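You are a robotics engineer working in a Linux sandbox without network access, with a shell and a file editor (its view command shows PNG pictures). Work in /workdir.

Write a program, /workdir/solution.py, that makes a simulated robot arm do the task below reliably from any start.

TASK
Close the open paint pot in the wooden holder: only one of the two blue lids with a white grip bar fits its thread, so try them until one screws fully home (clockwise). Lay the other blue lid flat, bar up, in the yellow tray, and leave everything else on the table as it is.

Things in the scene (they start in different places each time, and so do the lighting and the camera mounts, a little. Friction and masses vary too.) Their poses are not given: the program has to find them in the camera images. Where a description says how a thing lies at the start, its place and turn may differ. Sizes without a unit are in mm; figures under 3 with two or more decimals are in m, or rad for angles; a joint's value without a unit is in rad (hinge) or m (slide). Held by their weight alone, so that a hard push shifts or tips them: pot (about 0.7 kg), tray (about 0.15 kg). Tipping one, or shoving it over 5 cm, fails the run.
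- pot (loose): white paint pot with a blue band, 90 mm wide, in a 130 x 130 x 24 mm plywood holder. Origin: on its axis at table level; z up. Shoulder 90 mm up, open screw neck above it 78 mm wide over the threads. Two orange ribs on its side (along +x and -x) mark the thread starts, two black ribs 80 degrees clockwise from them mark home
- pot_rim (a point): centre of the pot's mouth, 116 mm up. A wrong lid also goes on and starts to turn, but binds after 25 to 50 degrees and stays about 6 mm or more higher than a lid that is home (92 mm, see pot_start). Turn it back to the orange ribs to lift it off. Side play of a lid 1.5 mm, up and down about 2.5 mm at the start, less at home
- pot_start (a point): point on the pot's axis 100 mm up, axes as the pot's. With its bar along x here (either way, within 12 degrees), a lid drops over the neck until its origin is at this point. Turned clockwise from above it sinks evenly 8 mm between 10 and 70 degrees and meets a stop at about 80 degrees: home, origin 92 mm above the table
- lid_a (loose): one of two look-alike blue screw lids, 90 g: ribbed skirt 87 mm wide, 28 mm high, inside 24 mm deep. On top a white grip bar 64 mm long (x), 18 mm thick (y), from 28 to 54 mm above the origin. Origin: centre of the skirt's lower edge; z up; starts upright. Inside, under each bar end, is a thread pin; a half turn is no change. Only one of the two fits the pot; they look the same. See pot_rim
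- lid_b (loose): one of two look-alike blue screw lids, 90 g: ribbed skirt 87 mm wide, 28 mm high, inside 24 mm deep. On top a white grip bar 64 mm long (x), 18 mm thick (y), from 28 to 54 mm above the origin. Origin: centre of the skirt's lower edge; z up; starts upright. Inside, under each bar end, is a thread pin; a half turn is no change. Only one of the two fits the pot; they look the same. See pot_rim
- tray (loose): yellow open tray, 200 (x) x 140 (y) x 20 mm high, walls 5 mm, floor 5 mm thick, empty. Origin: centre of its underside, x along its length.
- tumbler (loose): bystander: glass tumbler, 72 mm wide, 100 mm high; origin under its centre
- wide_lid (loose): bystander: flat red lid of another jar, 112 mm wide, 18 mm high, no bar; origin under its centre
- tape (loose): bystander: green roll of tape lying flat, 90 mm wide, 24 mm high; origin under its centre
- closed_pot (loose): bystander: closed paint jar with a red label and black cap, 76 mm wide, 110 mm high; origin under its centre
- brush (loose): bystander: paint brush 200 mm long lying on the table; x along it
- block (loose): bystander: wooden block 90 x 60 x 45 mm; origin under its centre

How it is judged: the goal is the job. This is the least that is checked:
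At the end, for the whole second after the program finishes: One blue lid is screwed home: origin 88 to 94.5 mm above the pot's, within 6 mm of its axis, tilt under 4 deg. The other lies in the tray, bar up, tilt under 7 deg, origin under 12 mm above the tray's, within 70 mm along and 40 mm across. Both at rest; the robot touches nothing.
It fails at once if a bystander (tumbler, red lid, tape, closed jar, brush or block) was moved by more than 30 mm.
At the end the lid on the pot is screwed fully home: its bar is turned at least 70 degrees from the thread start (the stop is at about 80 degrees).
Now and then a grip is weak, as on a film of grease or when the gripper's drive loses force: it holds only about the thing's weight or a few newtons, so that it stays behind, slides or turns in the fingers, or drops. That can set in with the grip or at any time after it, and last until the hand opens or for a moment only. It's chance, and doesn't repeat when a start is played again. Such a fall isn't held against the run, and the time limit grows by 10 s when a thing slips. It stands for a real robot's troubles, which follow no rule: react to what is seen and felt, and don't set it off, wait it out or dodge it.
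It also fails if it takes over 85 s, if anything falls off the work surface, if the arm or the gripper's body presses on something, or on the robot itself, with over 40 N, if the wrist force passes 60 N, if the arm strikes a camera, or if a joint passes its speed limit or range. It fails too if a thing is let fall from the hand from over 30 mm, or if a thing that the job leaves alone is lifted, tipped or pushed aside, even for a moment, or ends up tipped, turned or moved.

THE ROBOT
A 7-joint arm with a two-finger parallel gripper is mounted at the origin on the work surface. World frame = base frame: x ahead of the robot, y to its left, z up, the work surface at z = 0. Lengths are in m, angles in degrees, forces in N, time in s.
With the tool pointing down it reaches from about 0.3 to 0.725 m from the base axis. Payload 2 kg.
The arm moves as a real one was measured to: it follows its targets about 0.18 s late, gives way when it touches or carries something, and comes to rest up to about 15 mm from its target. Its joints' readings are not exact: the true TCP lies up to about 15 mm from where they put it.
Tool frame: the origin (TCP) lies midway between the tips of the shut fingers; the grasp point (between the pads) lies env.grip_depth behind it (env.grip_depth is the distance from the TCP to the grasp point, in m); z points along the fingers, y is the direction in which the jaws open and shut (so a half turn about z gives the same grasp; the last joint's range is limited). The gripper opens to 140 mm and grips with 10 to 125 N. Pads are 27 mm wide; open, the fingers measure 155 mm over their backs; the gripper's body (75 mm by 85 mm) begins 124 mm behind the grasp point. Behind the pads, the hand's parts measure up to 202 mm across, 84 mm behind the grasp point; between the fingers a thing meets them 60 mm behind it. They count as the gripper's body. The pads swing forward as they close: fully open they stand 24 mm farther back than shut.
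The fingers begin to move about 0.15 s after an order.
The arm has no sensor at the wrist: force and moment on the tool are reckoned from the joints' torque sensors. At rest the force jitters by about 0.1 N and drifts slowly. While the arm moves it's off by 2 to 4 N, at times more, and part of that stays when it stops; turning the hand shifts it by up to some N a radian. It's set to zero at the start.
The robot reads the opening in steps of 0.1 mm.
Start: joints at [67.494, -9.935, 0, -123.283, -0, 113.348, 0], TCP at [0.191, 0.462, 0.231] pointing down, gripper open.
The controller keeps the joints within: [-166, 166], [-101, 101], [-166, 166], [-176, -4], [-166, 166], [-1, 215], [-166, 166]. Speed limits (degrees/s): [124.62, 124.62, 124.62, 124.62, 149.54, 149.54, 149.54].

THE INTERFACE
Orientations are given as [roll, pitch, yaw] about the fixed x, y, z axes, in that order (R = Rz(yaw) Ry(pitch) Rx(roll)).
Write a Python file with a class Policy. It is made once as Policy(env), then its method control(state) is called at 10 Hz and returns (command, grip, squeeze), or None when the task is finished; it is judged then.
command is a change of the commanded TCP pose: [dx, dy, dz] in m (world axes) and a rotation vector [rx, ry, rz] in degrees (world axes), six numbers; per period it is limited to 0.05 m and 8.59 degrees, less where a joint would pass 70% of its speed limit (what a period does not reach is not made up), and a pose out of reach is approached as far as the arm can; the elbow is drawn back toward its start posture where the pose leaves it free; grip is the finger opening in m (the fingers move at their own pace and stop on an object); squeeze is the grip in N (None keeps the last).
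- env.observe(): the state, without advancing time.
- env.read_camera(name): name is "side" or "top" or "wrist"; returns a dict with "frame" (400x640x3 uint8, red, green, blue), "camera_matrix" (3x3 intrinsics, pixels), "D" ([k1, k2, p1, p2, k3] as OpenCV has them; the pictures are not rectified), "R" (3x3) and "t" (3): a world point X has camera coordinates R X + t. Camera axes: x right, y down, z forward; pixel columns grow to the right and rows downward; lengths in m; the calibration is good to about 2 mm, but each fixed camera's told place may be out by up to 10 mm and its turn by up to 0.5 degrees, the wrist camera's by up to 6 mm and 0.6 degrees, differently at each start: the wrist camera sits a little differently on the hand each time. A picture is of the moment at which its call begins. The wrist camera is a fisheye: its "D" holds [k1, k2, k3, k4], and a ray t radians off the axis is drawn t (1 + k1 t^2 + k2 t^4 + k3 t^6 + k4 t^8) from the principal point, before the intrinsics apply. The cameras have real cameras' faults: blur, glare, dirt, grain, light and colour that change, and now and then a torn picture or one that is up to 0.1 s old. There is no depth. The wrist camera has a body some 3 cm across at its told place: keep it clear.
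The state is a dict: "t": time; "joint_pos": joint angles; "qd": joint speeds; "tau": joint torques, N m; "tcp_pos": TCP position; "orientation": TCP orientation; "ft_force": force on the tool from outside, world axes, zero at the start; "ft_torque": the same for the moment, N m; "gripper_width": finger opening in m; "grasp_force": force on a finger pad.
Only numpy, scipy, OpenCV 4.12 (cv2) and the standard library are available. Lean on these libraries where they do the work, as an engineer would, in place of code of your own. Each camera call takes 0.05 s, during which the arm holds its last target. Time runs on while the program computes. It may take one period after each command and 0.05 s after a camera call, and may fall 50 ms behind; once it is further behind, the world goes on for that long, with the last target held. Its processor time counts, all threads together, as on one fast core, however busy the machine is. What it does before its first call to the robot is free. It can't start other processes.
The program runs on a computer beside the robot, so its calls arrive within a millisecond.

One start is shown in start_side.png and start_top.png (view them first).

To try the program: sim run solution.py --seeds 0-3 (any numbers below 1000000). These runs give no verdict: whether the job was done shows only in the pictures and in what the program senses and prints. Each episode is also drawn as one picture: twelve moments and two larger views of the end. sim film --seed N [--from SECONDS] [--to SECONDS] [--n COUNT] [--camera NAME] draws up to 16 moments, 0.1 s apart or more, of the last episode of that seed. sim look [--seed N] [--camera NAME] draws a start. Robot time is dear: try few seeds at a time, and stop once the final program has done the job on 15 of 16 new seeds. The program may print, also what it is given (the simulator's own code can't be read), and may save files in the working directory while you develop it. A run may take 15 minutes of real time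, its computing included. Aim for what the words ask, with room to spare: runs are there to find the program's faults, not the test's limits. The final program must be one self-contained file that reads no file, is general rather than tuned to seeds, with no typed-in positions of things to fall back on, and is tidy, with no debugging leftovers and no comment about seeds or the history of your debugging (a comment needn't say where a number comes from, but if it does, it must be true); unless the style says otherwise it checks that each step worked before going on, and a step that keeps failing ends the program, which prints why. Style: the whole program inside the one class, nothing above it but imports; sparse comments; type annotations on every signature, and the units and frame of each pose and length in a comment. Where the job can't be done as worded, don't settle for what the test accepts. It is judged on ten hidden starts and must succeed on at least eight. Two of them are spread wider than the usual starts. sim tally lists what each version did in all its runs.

View /workdir/start_side.png

View /workdir/start_top.png

```bash
cd /workdir; ls -la; sim --help; sim run --help; sim look --help; sim film --help; nproc; python3 -c "import cv2,scipy,numpy;print(cv2.__version__,scipy.__version__,numpy.__version__)"; pip list 2>/dev/null
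```

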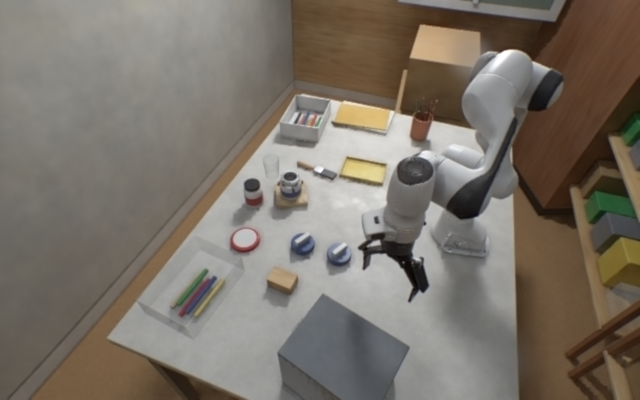

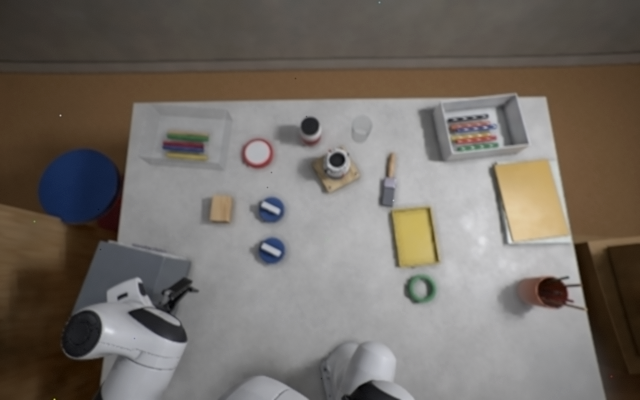

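```text
total 524
drwxr-xr-x  3 agent agent   4096 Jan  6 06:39 .
drwxr-xr-x 23 root  root    4096 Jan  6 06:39 ..
drwxr-xr-x  2 agent agent   4096 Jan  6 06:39 pics
-rw-r--r--  1 agent agent 267809 Jan  1  1970 start_side.png
-rw-r--r--  1 agent agent 252395 Jan  1  1970 start_top.png
usage: sim [-h] {run,look,film,tally} ...

positional arguments:
  {run,look,film,tally}

options:
  -h, --help            show this help message and exit
usage: sim run [-h] [--seeds SEEDS] [--film] program

positional arguments:
  program

options:
  -h, --help     show this help message and exit
  --seeds SEEDS
  --film
usage: sim look [-h] [--seed SEED] [--camera CAMERA]

options:
  -h, --help       show this help message and exit
  --seed SEED
  --camera CAMERA
usage: sim film [-h] [--seed SEED] [--from START] [--to STOP] [--n N]
                [--camera CAMERA]

options:
  -h, --help       show this help message and exit
  --seed SEED
  --from START
  --to STOP
  --n N
  --camera CAMERA
4
4.12.0 1.16.1 2.3.5
```

```bash
cd /workdir; for s in 0 1 2 3 4 5; do sim look --seed $s --camera top; done; sim look --seed 0 --camera wrist; ls pics; sim tally
```

```text
picture: /workdir/pics/look_1.png
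picture: /workdir/pics/look_2.png
picture: /workdir/pics/look_3.png
picture: /workdir/pics/look_4.png
picture: /workdir/pics/look_5.png
picture: /workdir/pics/look_6.png
picture: /workdir/pics/look_7.png
look_1.png
look_2.png
look_3.png
look_4.png
look_5.png
look_6.png
look_7.png
no runs yet
```

```bash
cd /workdir; python3 -c "
import cv2,numpy as np
im=[cv2.imread(f'pics/look_{i}.png') for i in range(1,8)]
print([i.shape for i in im])
cv2.imwrite('m.png',np.vstack([np.hstack(im[0:2]),np.hstack(im[2:4]),np.hstack(im[4:6])]))"
```

View /workdir/m.png

View /workdir/pics/look_7.png

```text
[(400, 640, 3), (400, 640, 3), (400, 640, 3), (400, 640, 3), (400, 640, 3), (400, 640, 3), (400, 640, 3)]
```

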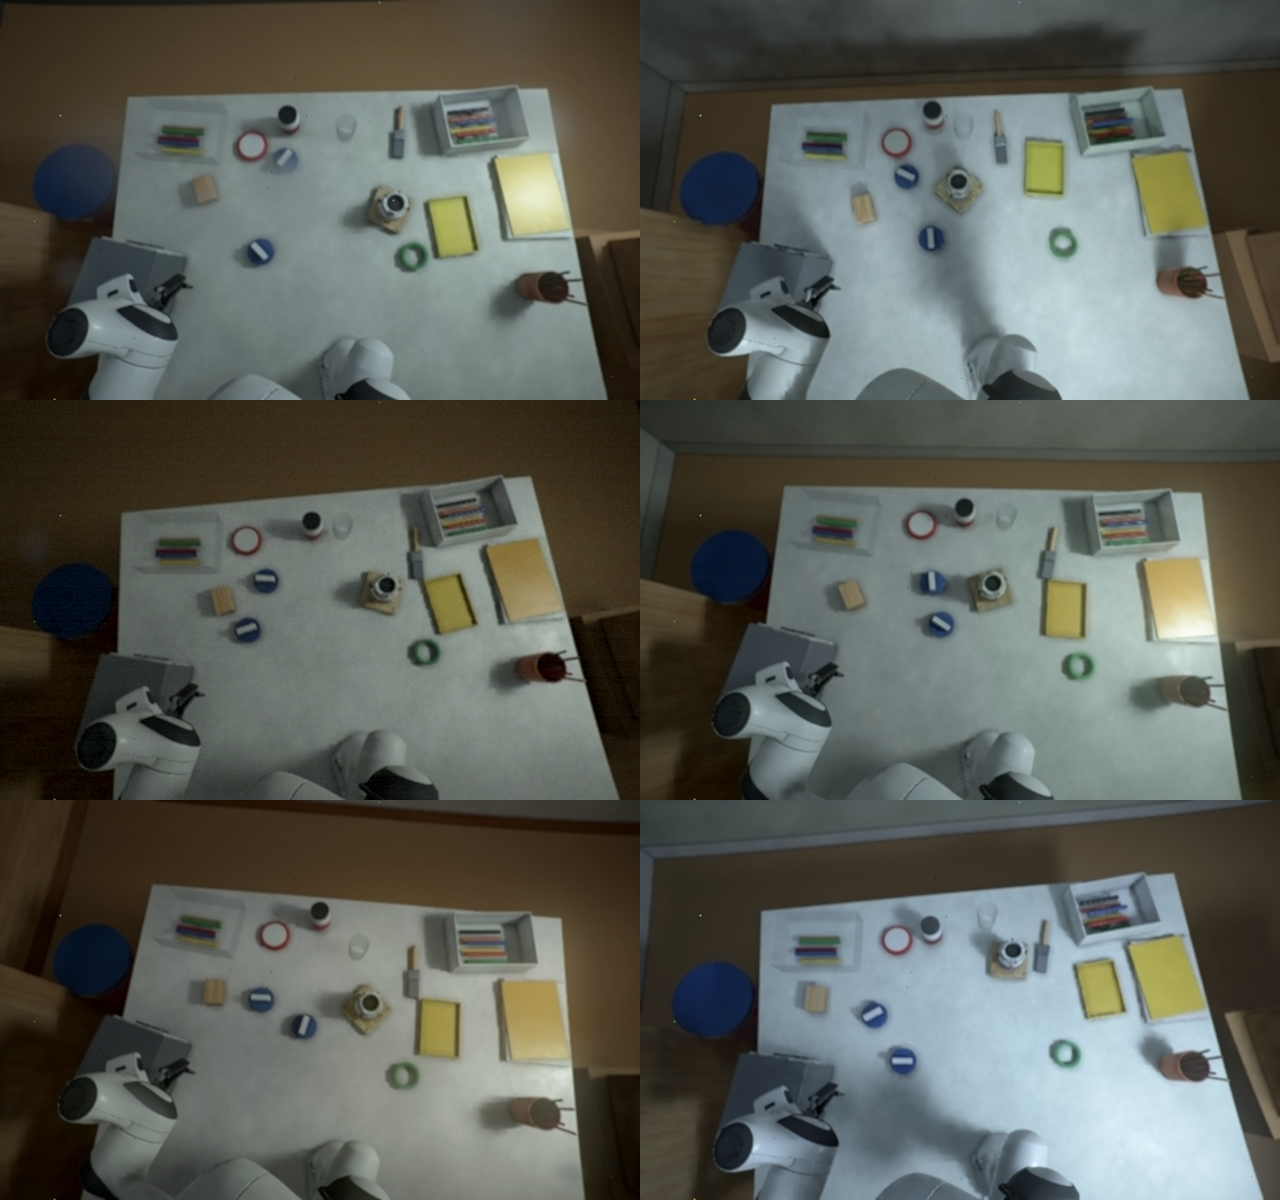

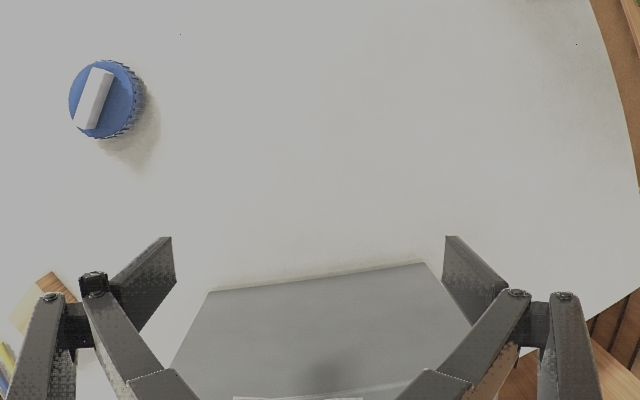

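```bash
cd /workdir; mkdir -p d; cat > probe0.py <<'E'
import numpy as np, pickle, time, os
class Policy:
    def __init__(s, env):
        s.env=env
    def control(s, st):
        np.set_printoptions(precision=4,suppress=True)
        out={'st':st}
        for n in ('top','side','wrist'):
            out[n]=[s.env.read_camera(n) for i in range(3 if n!='wrist' else 1)]
        k=len([f for f in os.listdir('d') if f.startswith('s0_')])
        pickle.dump(out,open(f'd/s0_{time.time_ns()}.pkl','wb'))
        if k==0:
            print(st, s.env.grip_depth, [a for a in dir(s.env) if a[0]!='_'])
            for n in ('top','side','wrist'):
                c=out[n][0]; print(n,{k:v for k,v in c.items() if k!='frame'}, -np.array(c['R']).T@c['t'])
        return None
E
time sim run probe0.py --seeds 0-0; ls d pics
```

```text
seed 0: ran (1.65 s)
  peaks (forces smoothed over 0.04 s; joint_speed as a share of its limit): {'wrist_N': 0.03, 'joint_speed': 0.0}
  printed:
    {'t': 0.0, 'joint_pos': array([  67.4941,   -9.9749,    0.0007, -123.2277,   -0.    ,  113.3407,
              0.0007]), 'qd': array([-0.2097, -0.0879, -0.1718, -0.0005,  0.1062,  0.3841,  0.0379]), 'tau': array([ -0.0379, -25.3719,  -0.1696,  23.6471,   0.6564,   2.4787,
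             0.1682]), 'tcp_pos': array([0.1916, 0.4623, 0.232 ]), 'orientation': array([179.9999,  -0.088 ,  67.494 ]), 'ft_force': array([0., 0., 0.]), 'ft_torque': array([-0.0026, -0.0017, -0.0038]), 'grasp_force': 0.0, 'gripper_width': 0.13999999999999999} 0.0188 ['MotionError', 'grip_depth', 'observe', 'read_camera']
    top {'camera_matrix': array([[352.7333,   0.    , 319.5   ],
           [  0.    , 352.7333, 199.5   ],
           [  0.    ,   0.    ,   1.    ]]), 'D': array([-0.05,  0.06,  0.  ,  0.  ,  0.  ]), 'R': array([[-0.0276, -0.9996, -0.0026],
           [-0.976 ,  0.0275, -0.2159],
           [ 0.2159, -0.0034, -0.9764]]), 't': array([0.0925, 0.5242, 1.1235])} [0.2715 0.082  1.2104]
    side {'camera_matrix': array([[356.4222,   0.    , 319.5   ],
           [  0.    , 356.4222, 199.5   ],
           [  0.    ,   0.    ,   1.    ]]), 'D': array([-0.05,  0.06,  0.  ,  0.  ,  0.  ]), 'R': array([[-0.9436, -0.3307,  0.0163],
           [-0.2474,  0.6715, -0.6984],
           [ 0.22  , -0.6631, -0.7155]]), 't': array([0.5113, 0.1322, 1.3875])} [0.2099 1.0003 1.0767]
    wrist {'camera_matrix': array([[419.3,   0. , 319.5],
           [  0. , 419. , 199.5],
           [  0. ,   0. ,   1. ]]), 'D': array([-0.012,  0.   ,  0.   ,  0.   ]), 'R': array([[-0.9239,  0.3827, -0.0009],
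           [ 0.3733,  0.9015,  0.2189],
           [ 0.0846,  0.2019, -0.9758]]), 't': array([-0.0071, -0.5178,  0.3505])} [0.1571 0.3987 0.4553]
1 run
d:
s0_1799217630721711273.pkl

pics:
look_1.png
look_2.png
look_3.png
look_4.png
look_5.png
look_6.png
look_7.png

real	0m8.269s
user	0m0.042s
sys	0m0.021s
```

```bash
cd /workdir; time sim run probe0.py --seeds 1-19 | grep -c ran; cat > common.py <<'E'
import numpy as np, cv2, pickle, glob
np.set_printoptions(precision=4,suppress=True,linewidth=160)
def proj(c,X):
    X=np.asarray(X,float); sh=X.shape[:-1]
    P=X.reshape(-1,3)@np.array(c['R']).T+c['t']
    if len(c['D'])==4: uv=cv2.fisheye.projectPoints(P[None],np.zeros(3),np.zeros(3),c['camera_matrix'],c['D'])[0]
    else: uv=cv2.projectPoints(P,np.zeros(3),np.zeros(3),c['camera_matrix'],c['D'])[0]
    return uv.reshape(*sh,2)
def ortho(c,x0,x1,y0,y1,z,res):
    xs=np.arange(x1,x0,-res); ys=np.arange(y1,y0,-res)
    X,Y=np.meshgrid(xs,ys,indexing='ij')
    uv=proj(c,np.stack([X,Y,np.full_like(X,z)],-1)).astype(np.float32)
    return cv2.remap(c['frame'],uv[...,0],uv[...,1],cv2.INTER_CUBIC)
def grid(ims,n):
    ims=list(ims)
    while len(ims)%n: ims.append(np.zeros_like(ims[0]))
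    return np.vstack([np.hstack(ims[i:i+n]) for i in range(0,len(ims),n)])
def save(im,f='m.png'): cv2.imwrite(f,im[...,::-1])
E
python3 -c "
from common import *
fs=sorted(glob.glob('d/s0_*'))
save(grid([ortho(pickle.load(open(f,'rb'))['top'][0],0.2,0.85,-0.55,0.55,0.02,0.0025) for f in fs],4))
"
```

View /workdir/m.png

```text
19

real	1m3.036s
user	0m0.045s
sys	0m0.010s
```

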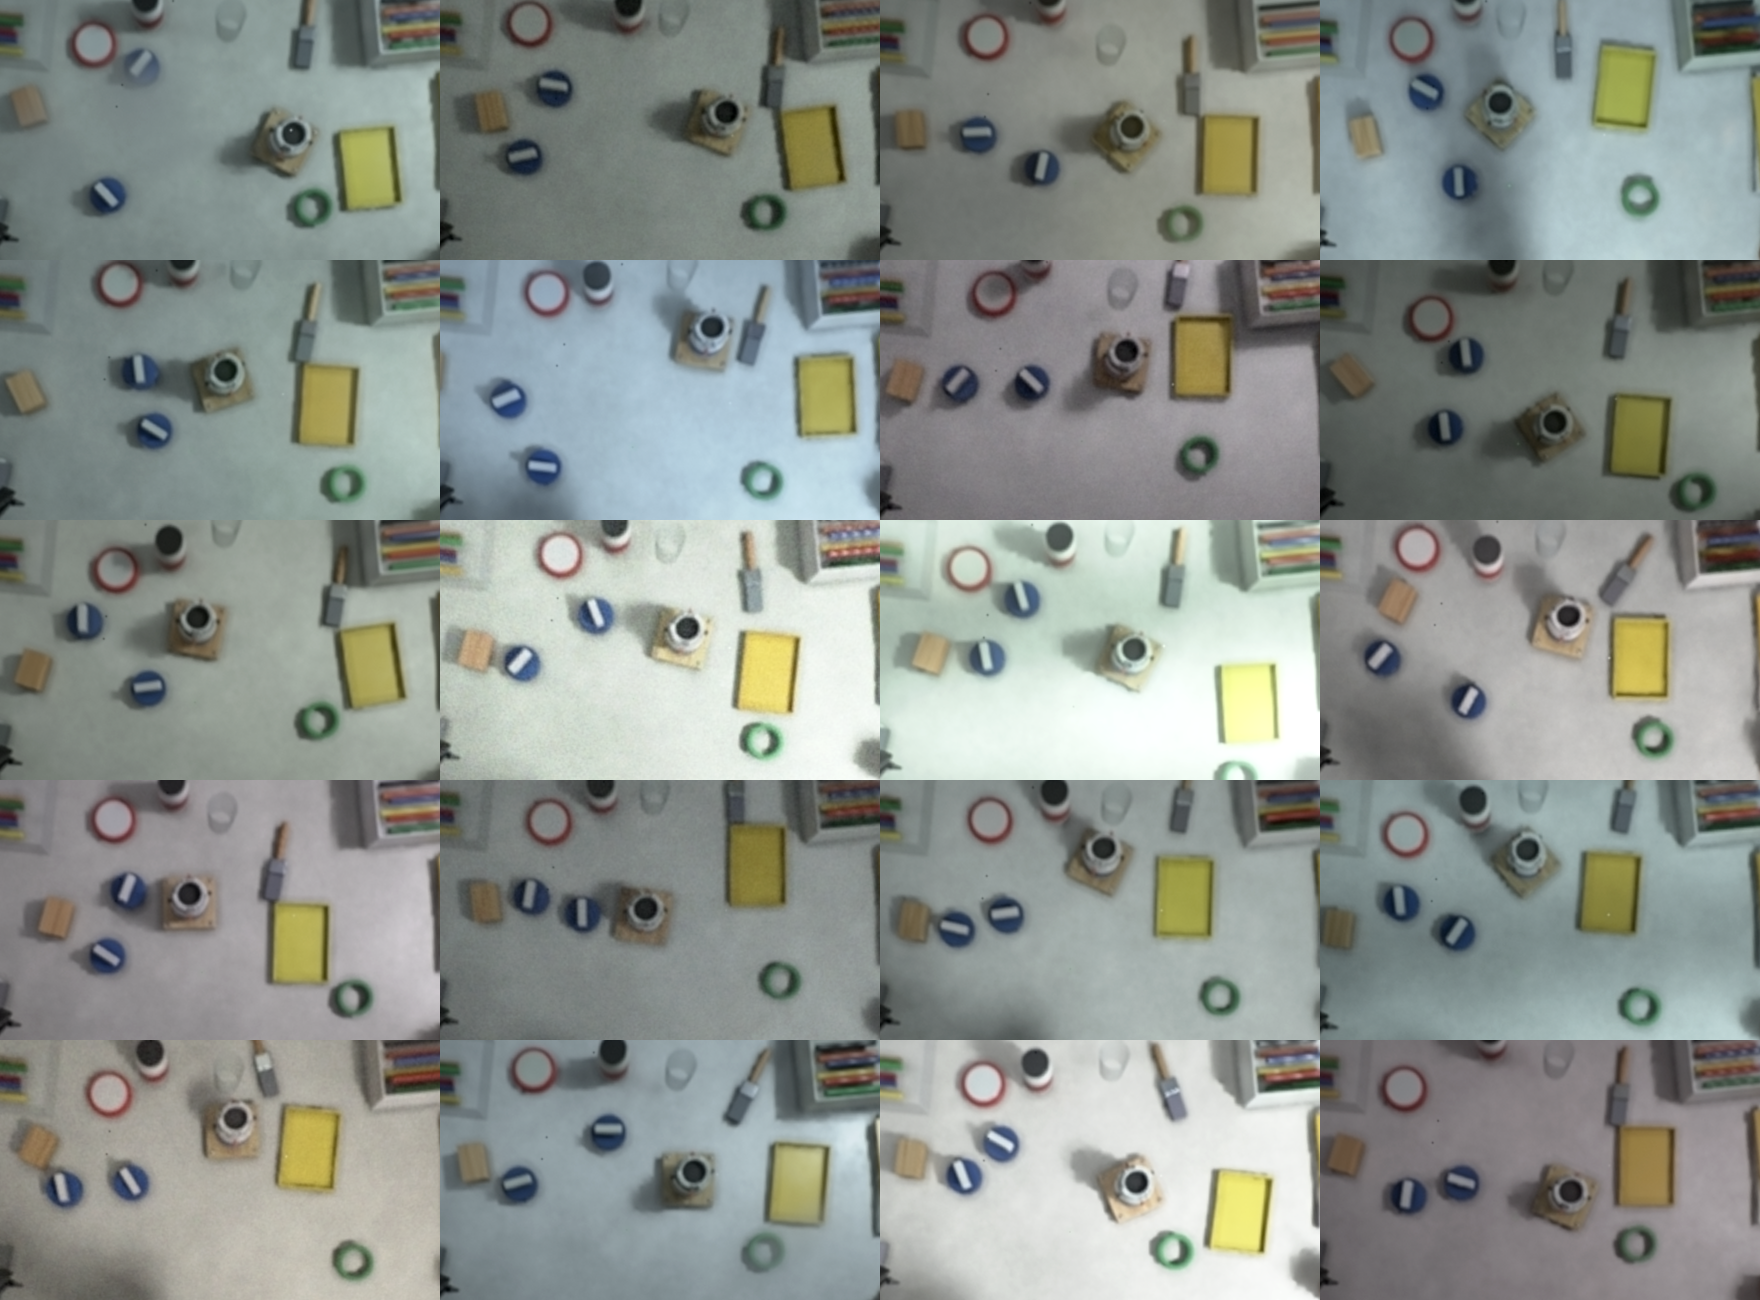

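```bash
cd /workdir; cat > coarse.py <<'E'
from common import *
RES=0.004; X0,X1,Y0,Y1=0.15,0.85,-0.6,0.6
def plan(c,z):
    X,Y=np.meshgrid(np.arange(X0,X1,RES),np.arange(Y0,Y1,RES),indexing='ij')
    uv=proj(c,np.stack([X,Y,np.full_like(X,z)],-1)).astype(np.float32)
    im=cv2.remap(c['frame'],uv[...,0],uv[...,1],cv2.INTER_LINEAR,borderMode=cv2.BORDER_REPLICATE)
    L=np.log(im.astype(np.float32)+12); L-=np.log(cv2.medianBlur(im,75).astype(np.float32)+12)
    return L
g=np.arange(-35,36)*RES; U,V=np.meshgrid(g,g,indexing='ij'); Rr=np.hypot(U,V)
def mean(m,k): k=k.astype(np.float32); return cv2.filter2D(m,-1,k/k.sum(),borderType=cv2.BORDER_REPLICATE)
def peaks(s,n):
    s=s.copy(); out=[]
    for _ in range(n):
        i,j=np.unravel_index(s.argmax(),s.shape); out.append((X0+i*RES,Y0+j*RES,s[i,j],i,j)); cv2.circle(s,(int(j),int(i)),int(.07/RES),-9,-1)
    return out
def detect(c):
    L=plan(c,0.025); blue=np.clip(L[...,2]-(L[...,0]+L[...,1])/2,0,0.3)/0.3
    s=mean(blue,(Rr>.02)&(Rr<.04))-mean(blue,(Rr>.055)&(Rr<.07))
    lids=peaks(s,3)
    L0=plan(c,0.012); yel=np.clip((L0[...,0]+L0[...,1])/2-L0[...,2],0,0.4)/0.4
    S=[]
    for a in np.radians(np.arange(0,180,10)):
        u=abs(U*np.cos(a)+V*np.sin(a))-.1; v=abs(-U*np.sin(a)+V*np.cos(a))-.07; d=np.maximum(u,v)
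        S.append(mean(yel,d<0)-mean(yel,(d>.004)&(d<.02)))
    tr=peaks(np.max(S,0),2)
    Lp=plan(c,0.116); gr=Lp.mean(2)
    mouth=np.clip(mean(gr,(Rr>.033)&(Rr<.043))-mean(gr,Rr<.024),0,1)
    wood=np.clip(L[...,0]-L[...,2],0,.3)/.3
    w=mean(wood,(Rr>.05)&(Rr<.07))
    w=cv2.dilate(w,np.ones((3,3)))
    pots=peaks(mouth*w,2)
    return lids,tr,pots
if __name__=='__main__':
  for k,f in enumerate(sorted(glob.glob('d/s0_*'))):
    d=pickle.load(open(f,'rb'))
    for cam in ('top','side'):
        r=detect(d[cam][0]); print(k,cam,' | '.join(' '.join('(%.3f %.3f %.2f)'%p[:3] for p in q) for q in r))
E
python3 coarse.py
```

```text
0 top (0.358 0.280 0.83) (0.422 -0.260 0.61) (0.686 0.196 0.42) | (0.434 -0.376 0.86) (0.366 -0.388 0.43) | (0.498 -0.164 0.51) (0.486 -0.380 0.21)
0 side (0.658 0.216 0.79) (0.350 0.296 0.64) (0.334 -0.600 0.34) | (0.426 -0.360 0.40) (0.206 -0.600 0.30) | (0.458 -0.384 0.16) (0.230 -0.596 0.16)
1 top (0.458 0.336 0.77) (0.630 0.260 0.75) (0.490 -0.504 0.47) | (0.482 -0.380 0.92) (0.550 -0.368 0.45) | (0.542 -0.148 0.63) (0.494 -0.388 0.31)
1 side (0.458 0.360 0.82) (0.630 0.284 0.70) (0.482 -0.480 0.41) | (0.486 -0.364 0.37) (0.254 -0.600 0.23) | (0.550 -0.128 0.25) (0.222 -0.592 0.23)
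2 top (0.514 0.304 0.79) (0.430 0.144 0.75) (0.694 -0.580 0.43) | (0.466 -0.324 0.89) (0.534 -0.328 0.40) | (0.514 -0.068 0.66) (0.510 -0.340 0.23)
2 side (0.518 0.320 0.62) (0.698 -0.564 0.31) (0.338 -0.600 0.30) | (0.474 -0.316 0.38) (0.530 0.460 0.22) | (0.194 0.260 0.21) (0.518 -0.056 0.20)
3 top (0.394 0.200 0.78) (0.618 0.280 0.77) (0.674 -0.504 0.58) | (0.634 -0.212 0.84) (0.566 -0.204 0.48) | (0.566 0.100 0.62) (0.190 -0.596 0.22)
3 side (0.394 0.208 0.66) (0.618 0.288 0.62) (0.662 -0.500 0.51) | (0.634 -0.224 0.78) (0.566 -0.220 0.44) | (0.570 0.088 0.60) (0.198 -0.600 0.24)
4 top (0.422 0.164 0.82) (0.566 0.200 0.82) (0.710 -0.600 0.36) | (0.490 -0.268 0.85) (0.554 -0.292 0.40) | (0.550 -0.008 0.68) (0.534 -0.292 0.20)
4 side (0.566 0.216 0.61) (0.422 0.180 0.56) (0.338 -0.204 0.32) | (0.490 -0.304 0.42) (0.542 -0.260 0.32) | (0.554 -0.008 0.49) (0.522 -0.212 0.29)
5 top (0.334 0.288 0.84) (0.502 0.376 0.75) (0.478 -0.524 0.56) | (0.510 -0.412 0.82) (0.442 -0.416 0.40) | (0.650 -0.112 0.58) (0.710 -0.496 0.20)
5 side (0.498 0.392 0.84) (0.334 0.304 0.84) (0.482 -0.512 0.54) | (0.514 -0.400 0.78) (0.582 -0.392 0.34) | (0.654 -0.104 0.42) (0.210 -0.600 0.29)
6 top (0.542 0.168 0.76) (0.542 0.352 0.71) (0.626 -0.364 0.52) | (0.610 -0.256 0.67) (0.542 -0.260 0.45) | (0.594 -0.056 0.56) (0.206 -0.600 0.18)
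6 side (0.538 -0.520 0.46) (0.622 -0.360 0.45) (0.646 -0.136 0.44) | (0.614 -0.260 0.43) (0.546 -0.256 0.27) | (0.234 -0.600 0.18) (0.602 -0.052 0.17)
7 top (0.610 0.184 0.82) (0.430 0.236 0.80) (0.770 0.544 0.23) | (0.414 -0.252 0.85) (0.346 -0.240 0.44) | (0.430 -0.028 0.68) (0.466 -0.272 0.24)
7 side (0.422 0.240 0.38) (0.598 0.192 0.37) (0.454 -0.124 0.22) | (0.414 -0.268 0.31) (0.346 -0.256 0.18) | (0.430 -0.036 0.11) (0.190 -0.596 0.11)
8 top (0.430 0.180 0.84) (0.594 0.340 0.80) (0.614 -0.484 0.34) | (0.486 -0.380 0.86) (0.418 -0.392 0.40) | (0.582 0.052 0.70) (0.502 -0.392 0.24)
8 side (0.598 0.352 0.57) (0.434 0.196 0.50) (0.362 0.496 0.23) | (0.486 0.440 0.21) (0.482 0.508 0.21) | (0.586 0.064 0.25) (0.206 -0.600 0.13)
9 top (0.606 0.160 0.85) (0.494 0.344 0.76) (0.706 -0.532 0.47) | (0.470 -0.272 0.86) (0.538 -0.280 0.44) | (0.558 -0.060 0.51) (0.510 -0.296 0.21)
9 side (0.474 0.368 0.83) (0.590 0.196 0.63) (0.354 -0.600 0.58) | (0.466 -0.252 0.68) (0.534 -0.260 0.36) | (0.546 -0.028 0.20) (0.498 -0.184 0.16)
10 top (0.646 0.192 0.77) (0.502 0.280 0.71) (0.702 -0.588 0.45) | (0.398 -0.372 0.68) (0.466 -0.368 0.37) | (0.506 -0.072 0.31) (0.446 -0.380 0.13)
10 side (0.670 0.204 0.43) (0.522 0.288 0.43) (0.718 -0.584 0.39) | (0.426 -0.372 0.54) (0.494 -0.376 0.30) | (0.530 -0.076 0.23) (0.514 0.360 0.14)
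11 top (0.394 0.180 0.79) (0.506 0.396 0.70) (0.682 -0.508 0.55) | (0.506 -0.252 0.88) (0.574 -0.256 0.44) | (0.582 -0.060 0.50) (0.198 -0.596 0.24)
11 side (0.502 0.400 0.79) (0.394 0.184 0.66) (0.714 -0.600 0.48) | (0.518 -0.260 0.81) (0.450 -0.264 0.39) | (0.590 -0.056 0.34) (0.214 -0.600 0.16)
12 top (0.410 0.280 0.85) (0.570 0.232 0.81) (0.766 0.548 0.24) | (0.446 -0.200 0.91) (0.374 -0.200 0.42) | (0.546 0.072 0.60) (0.234 -0.600 0.35)
12 side (0.410 0.304 0.65) (0.566 0.252 0.58) (0.338 -0.600 0.39) | (0.446 -0.180 0.30) (0.210 -0.600 0.24) | (0.542 0.092 0.25) (0.486 -0.132 0.16)
13 top (0.510 0.192 0.79) (0.554 0.324 0.77) (0.722 -0.360 0.39) | (0.638 -0.240 0.88) (0.570 -0.244 0.44) | (0.510 0.040 0.72) (0.674 -0.260 0.16)
13 side (0.534 0.320 0.67) (0.494 0.204 0.60) (0.762 -0.232 0.43) | (0.618 -0.244 0.76) (0.550 -0.248 0.42) | (0.494 0.032 0.44) (0.526 0.392 0.21)
14 top (0.474 0.356 0.81) (0.514 0.236 0.74) (0.346 -0.600 0.42) | (0.558 -0.212 0.87) (0.626 -0.216 0.43) | (0.646 0.000 0.56) (0.202 -0.600 0.21)
14 side (0.502 0.248 0.80) (0.470 0.368 0.71) (0.698 -0.576 0.49) | (0.542 -0.212 0.72) (0.474 -0.204 0.39) | (0.198 -0.600 0.35) (0.442 0.448 0.13)
15 top (0.538 0.348 0.80) (0.466 0.208 0.78) (0.714 -0.568 0.49) | (0.570 -0.176 0.84) (0.638 -0.188 0.44) | (0.646 0.032 0.48) (0.610 -0.204 0.22)
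15 side (0.474 0.204 0.72) (0.546 0.348 0.58) (0.602 -0.060 0.56) | (0.578 -0.192 0.79) (0.510 -0.188 0.41) | (0.658 0.028 0.31) (0.606 -0.132 0.19)
16 top (0.490 0.220 0.85) (0.474 0.388 0.83) (0.342 -0.600 0.44) | (0.578 -0.224 0.84) (0.646 -0.232 0.45) | (0.622 -0.032 0.42) (0.714 -0.504 0.19)
16 side (0.502 0.236 0.66) (0.486 0.392 0.58) (0.362 -0.600 0.46) | (0.594 -0.232 0.76) (0.526 -0.228 0.40) | (0.642 -0.032 0.33) (0.618 -0.172 0.16)
17 top (0.490 0.348 0.75) (0.622 0.132 0.72) (0.578 -0.472 0.34) | (0.494 -0.348 0.74) (0.426 -0.336 0.41) | (0.506 -0.072 0.64) (0.230 -0.600 0.40)
17 side (0.482 -0.480 0.42) (0.582 -0.492 0.39) (0.642 -0.360 0.34) | (0.498 -0.368 0.45) (0.430 -0.364 0.28) | (0.242 0.192 0.21) (0.518 -0.096 0.18)
18 top (0.506 0.340 0.83) (0.590 0.244 0.82) (0.522 -0.512 0.63) | (0.422 -0.352 0.89) (0.354 -0.344 0.45) | (0.478 -0.084 0.59) (0.206 -0.596 0.30)
18 side (0.586 0.268 0.67) (0.502 0.360 0.59) (0.514 -0.480 0.53) | (0.430 -0.340 0.64) (0.498 -0.348 0.42) | (0.474 -0.064 0.34) (0.234 -0.588 0.22)
19 top (0.494 0.196 0.81) (0.458 0.332 0.79) (0.718 -0.572 0.35) | (0.538 -0.268 0.91) (0.470 -0.272 0.41) | (0.458 -0.064 0.60) (0.210 -0.600 0.22)
19 side (0.462 0.328 0.55) (0.502 0.196 0.52) (0.494 -0.156 0.42) | (0.538 -0.288 0.49) (0.474 -0.312 0.27) | (0.218 -0.600 0.16) (0.254 0.208 0.16)
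```

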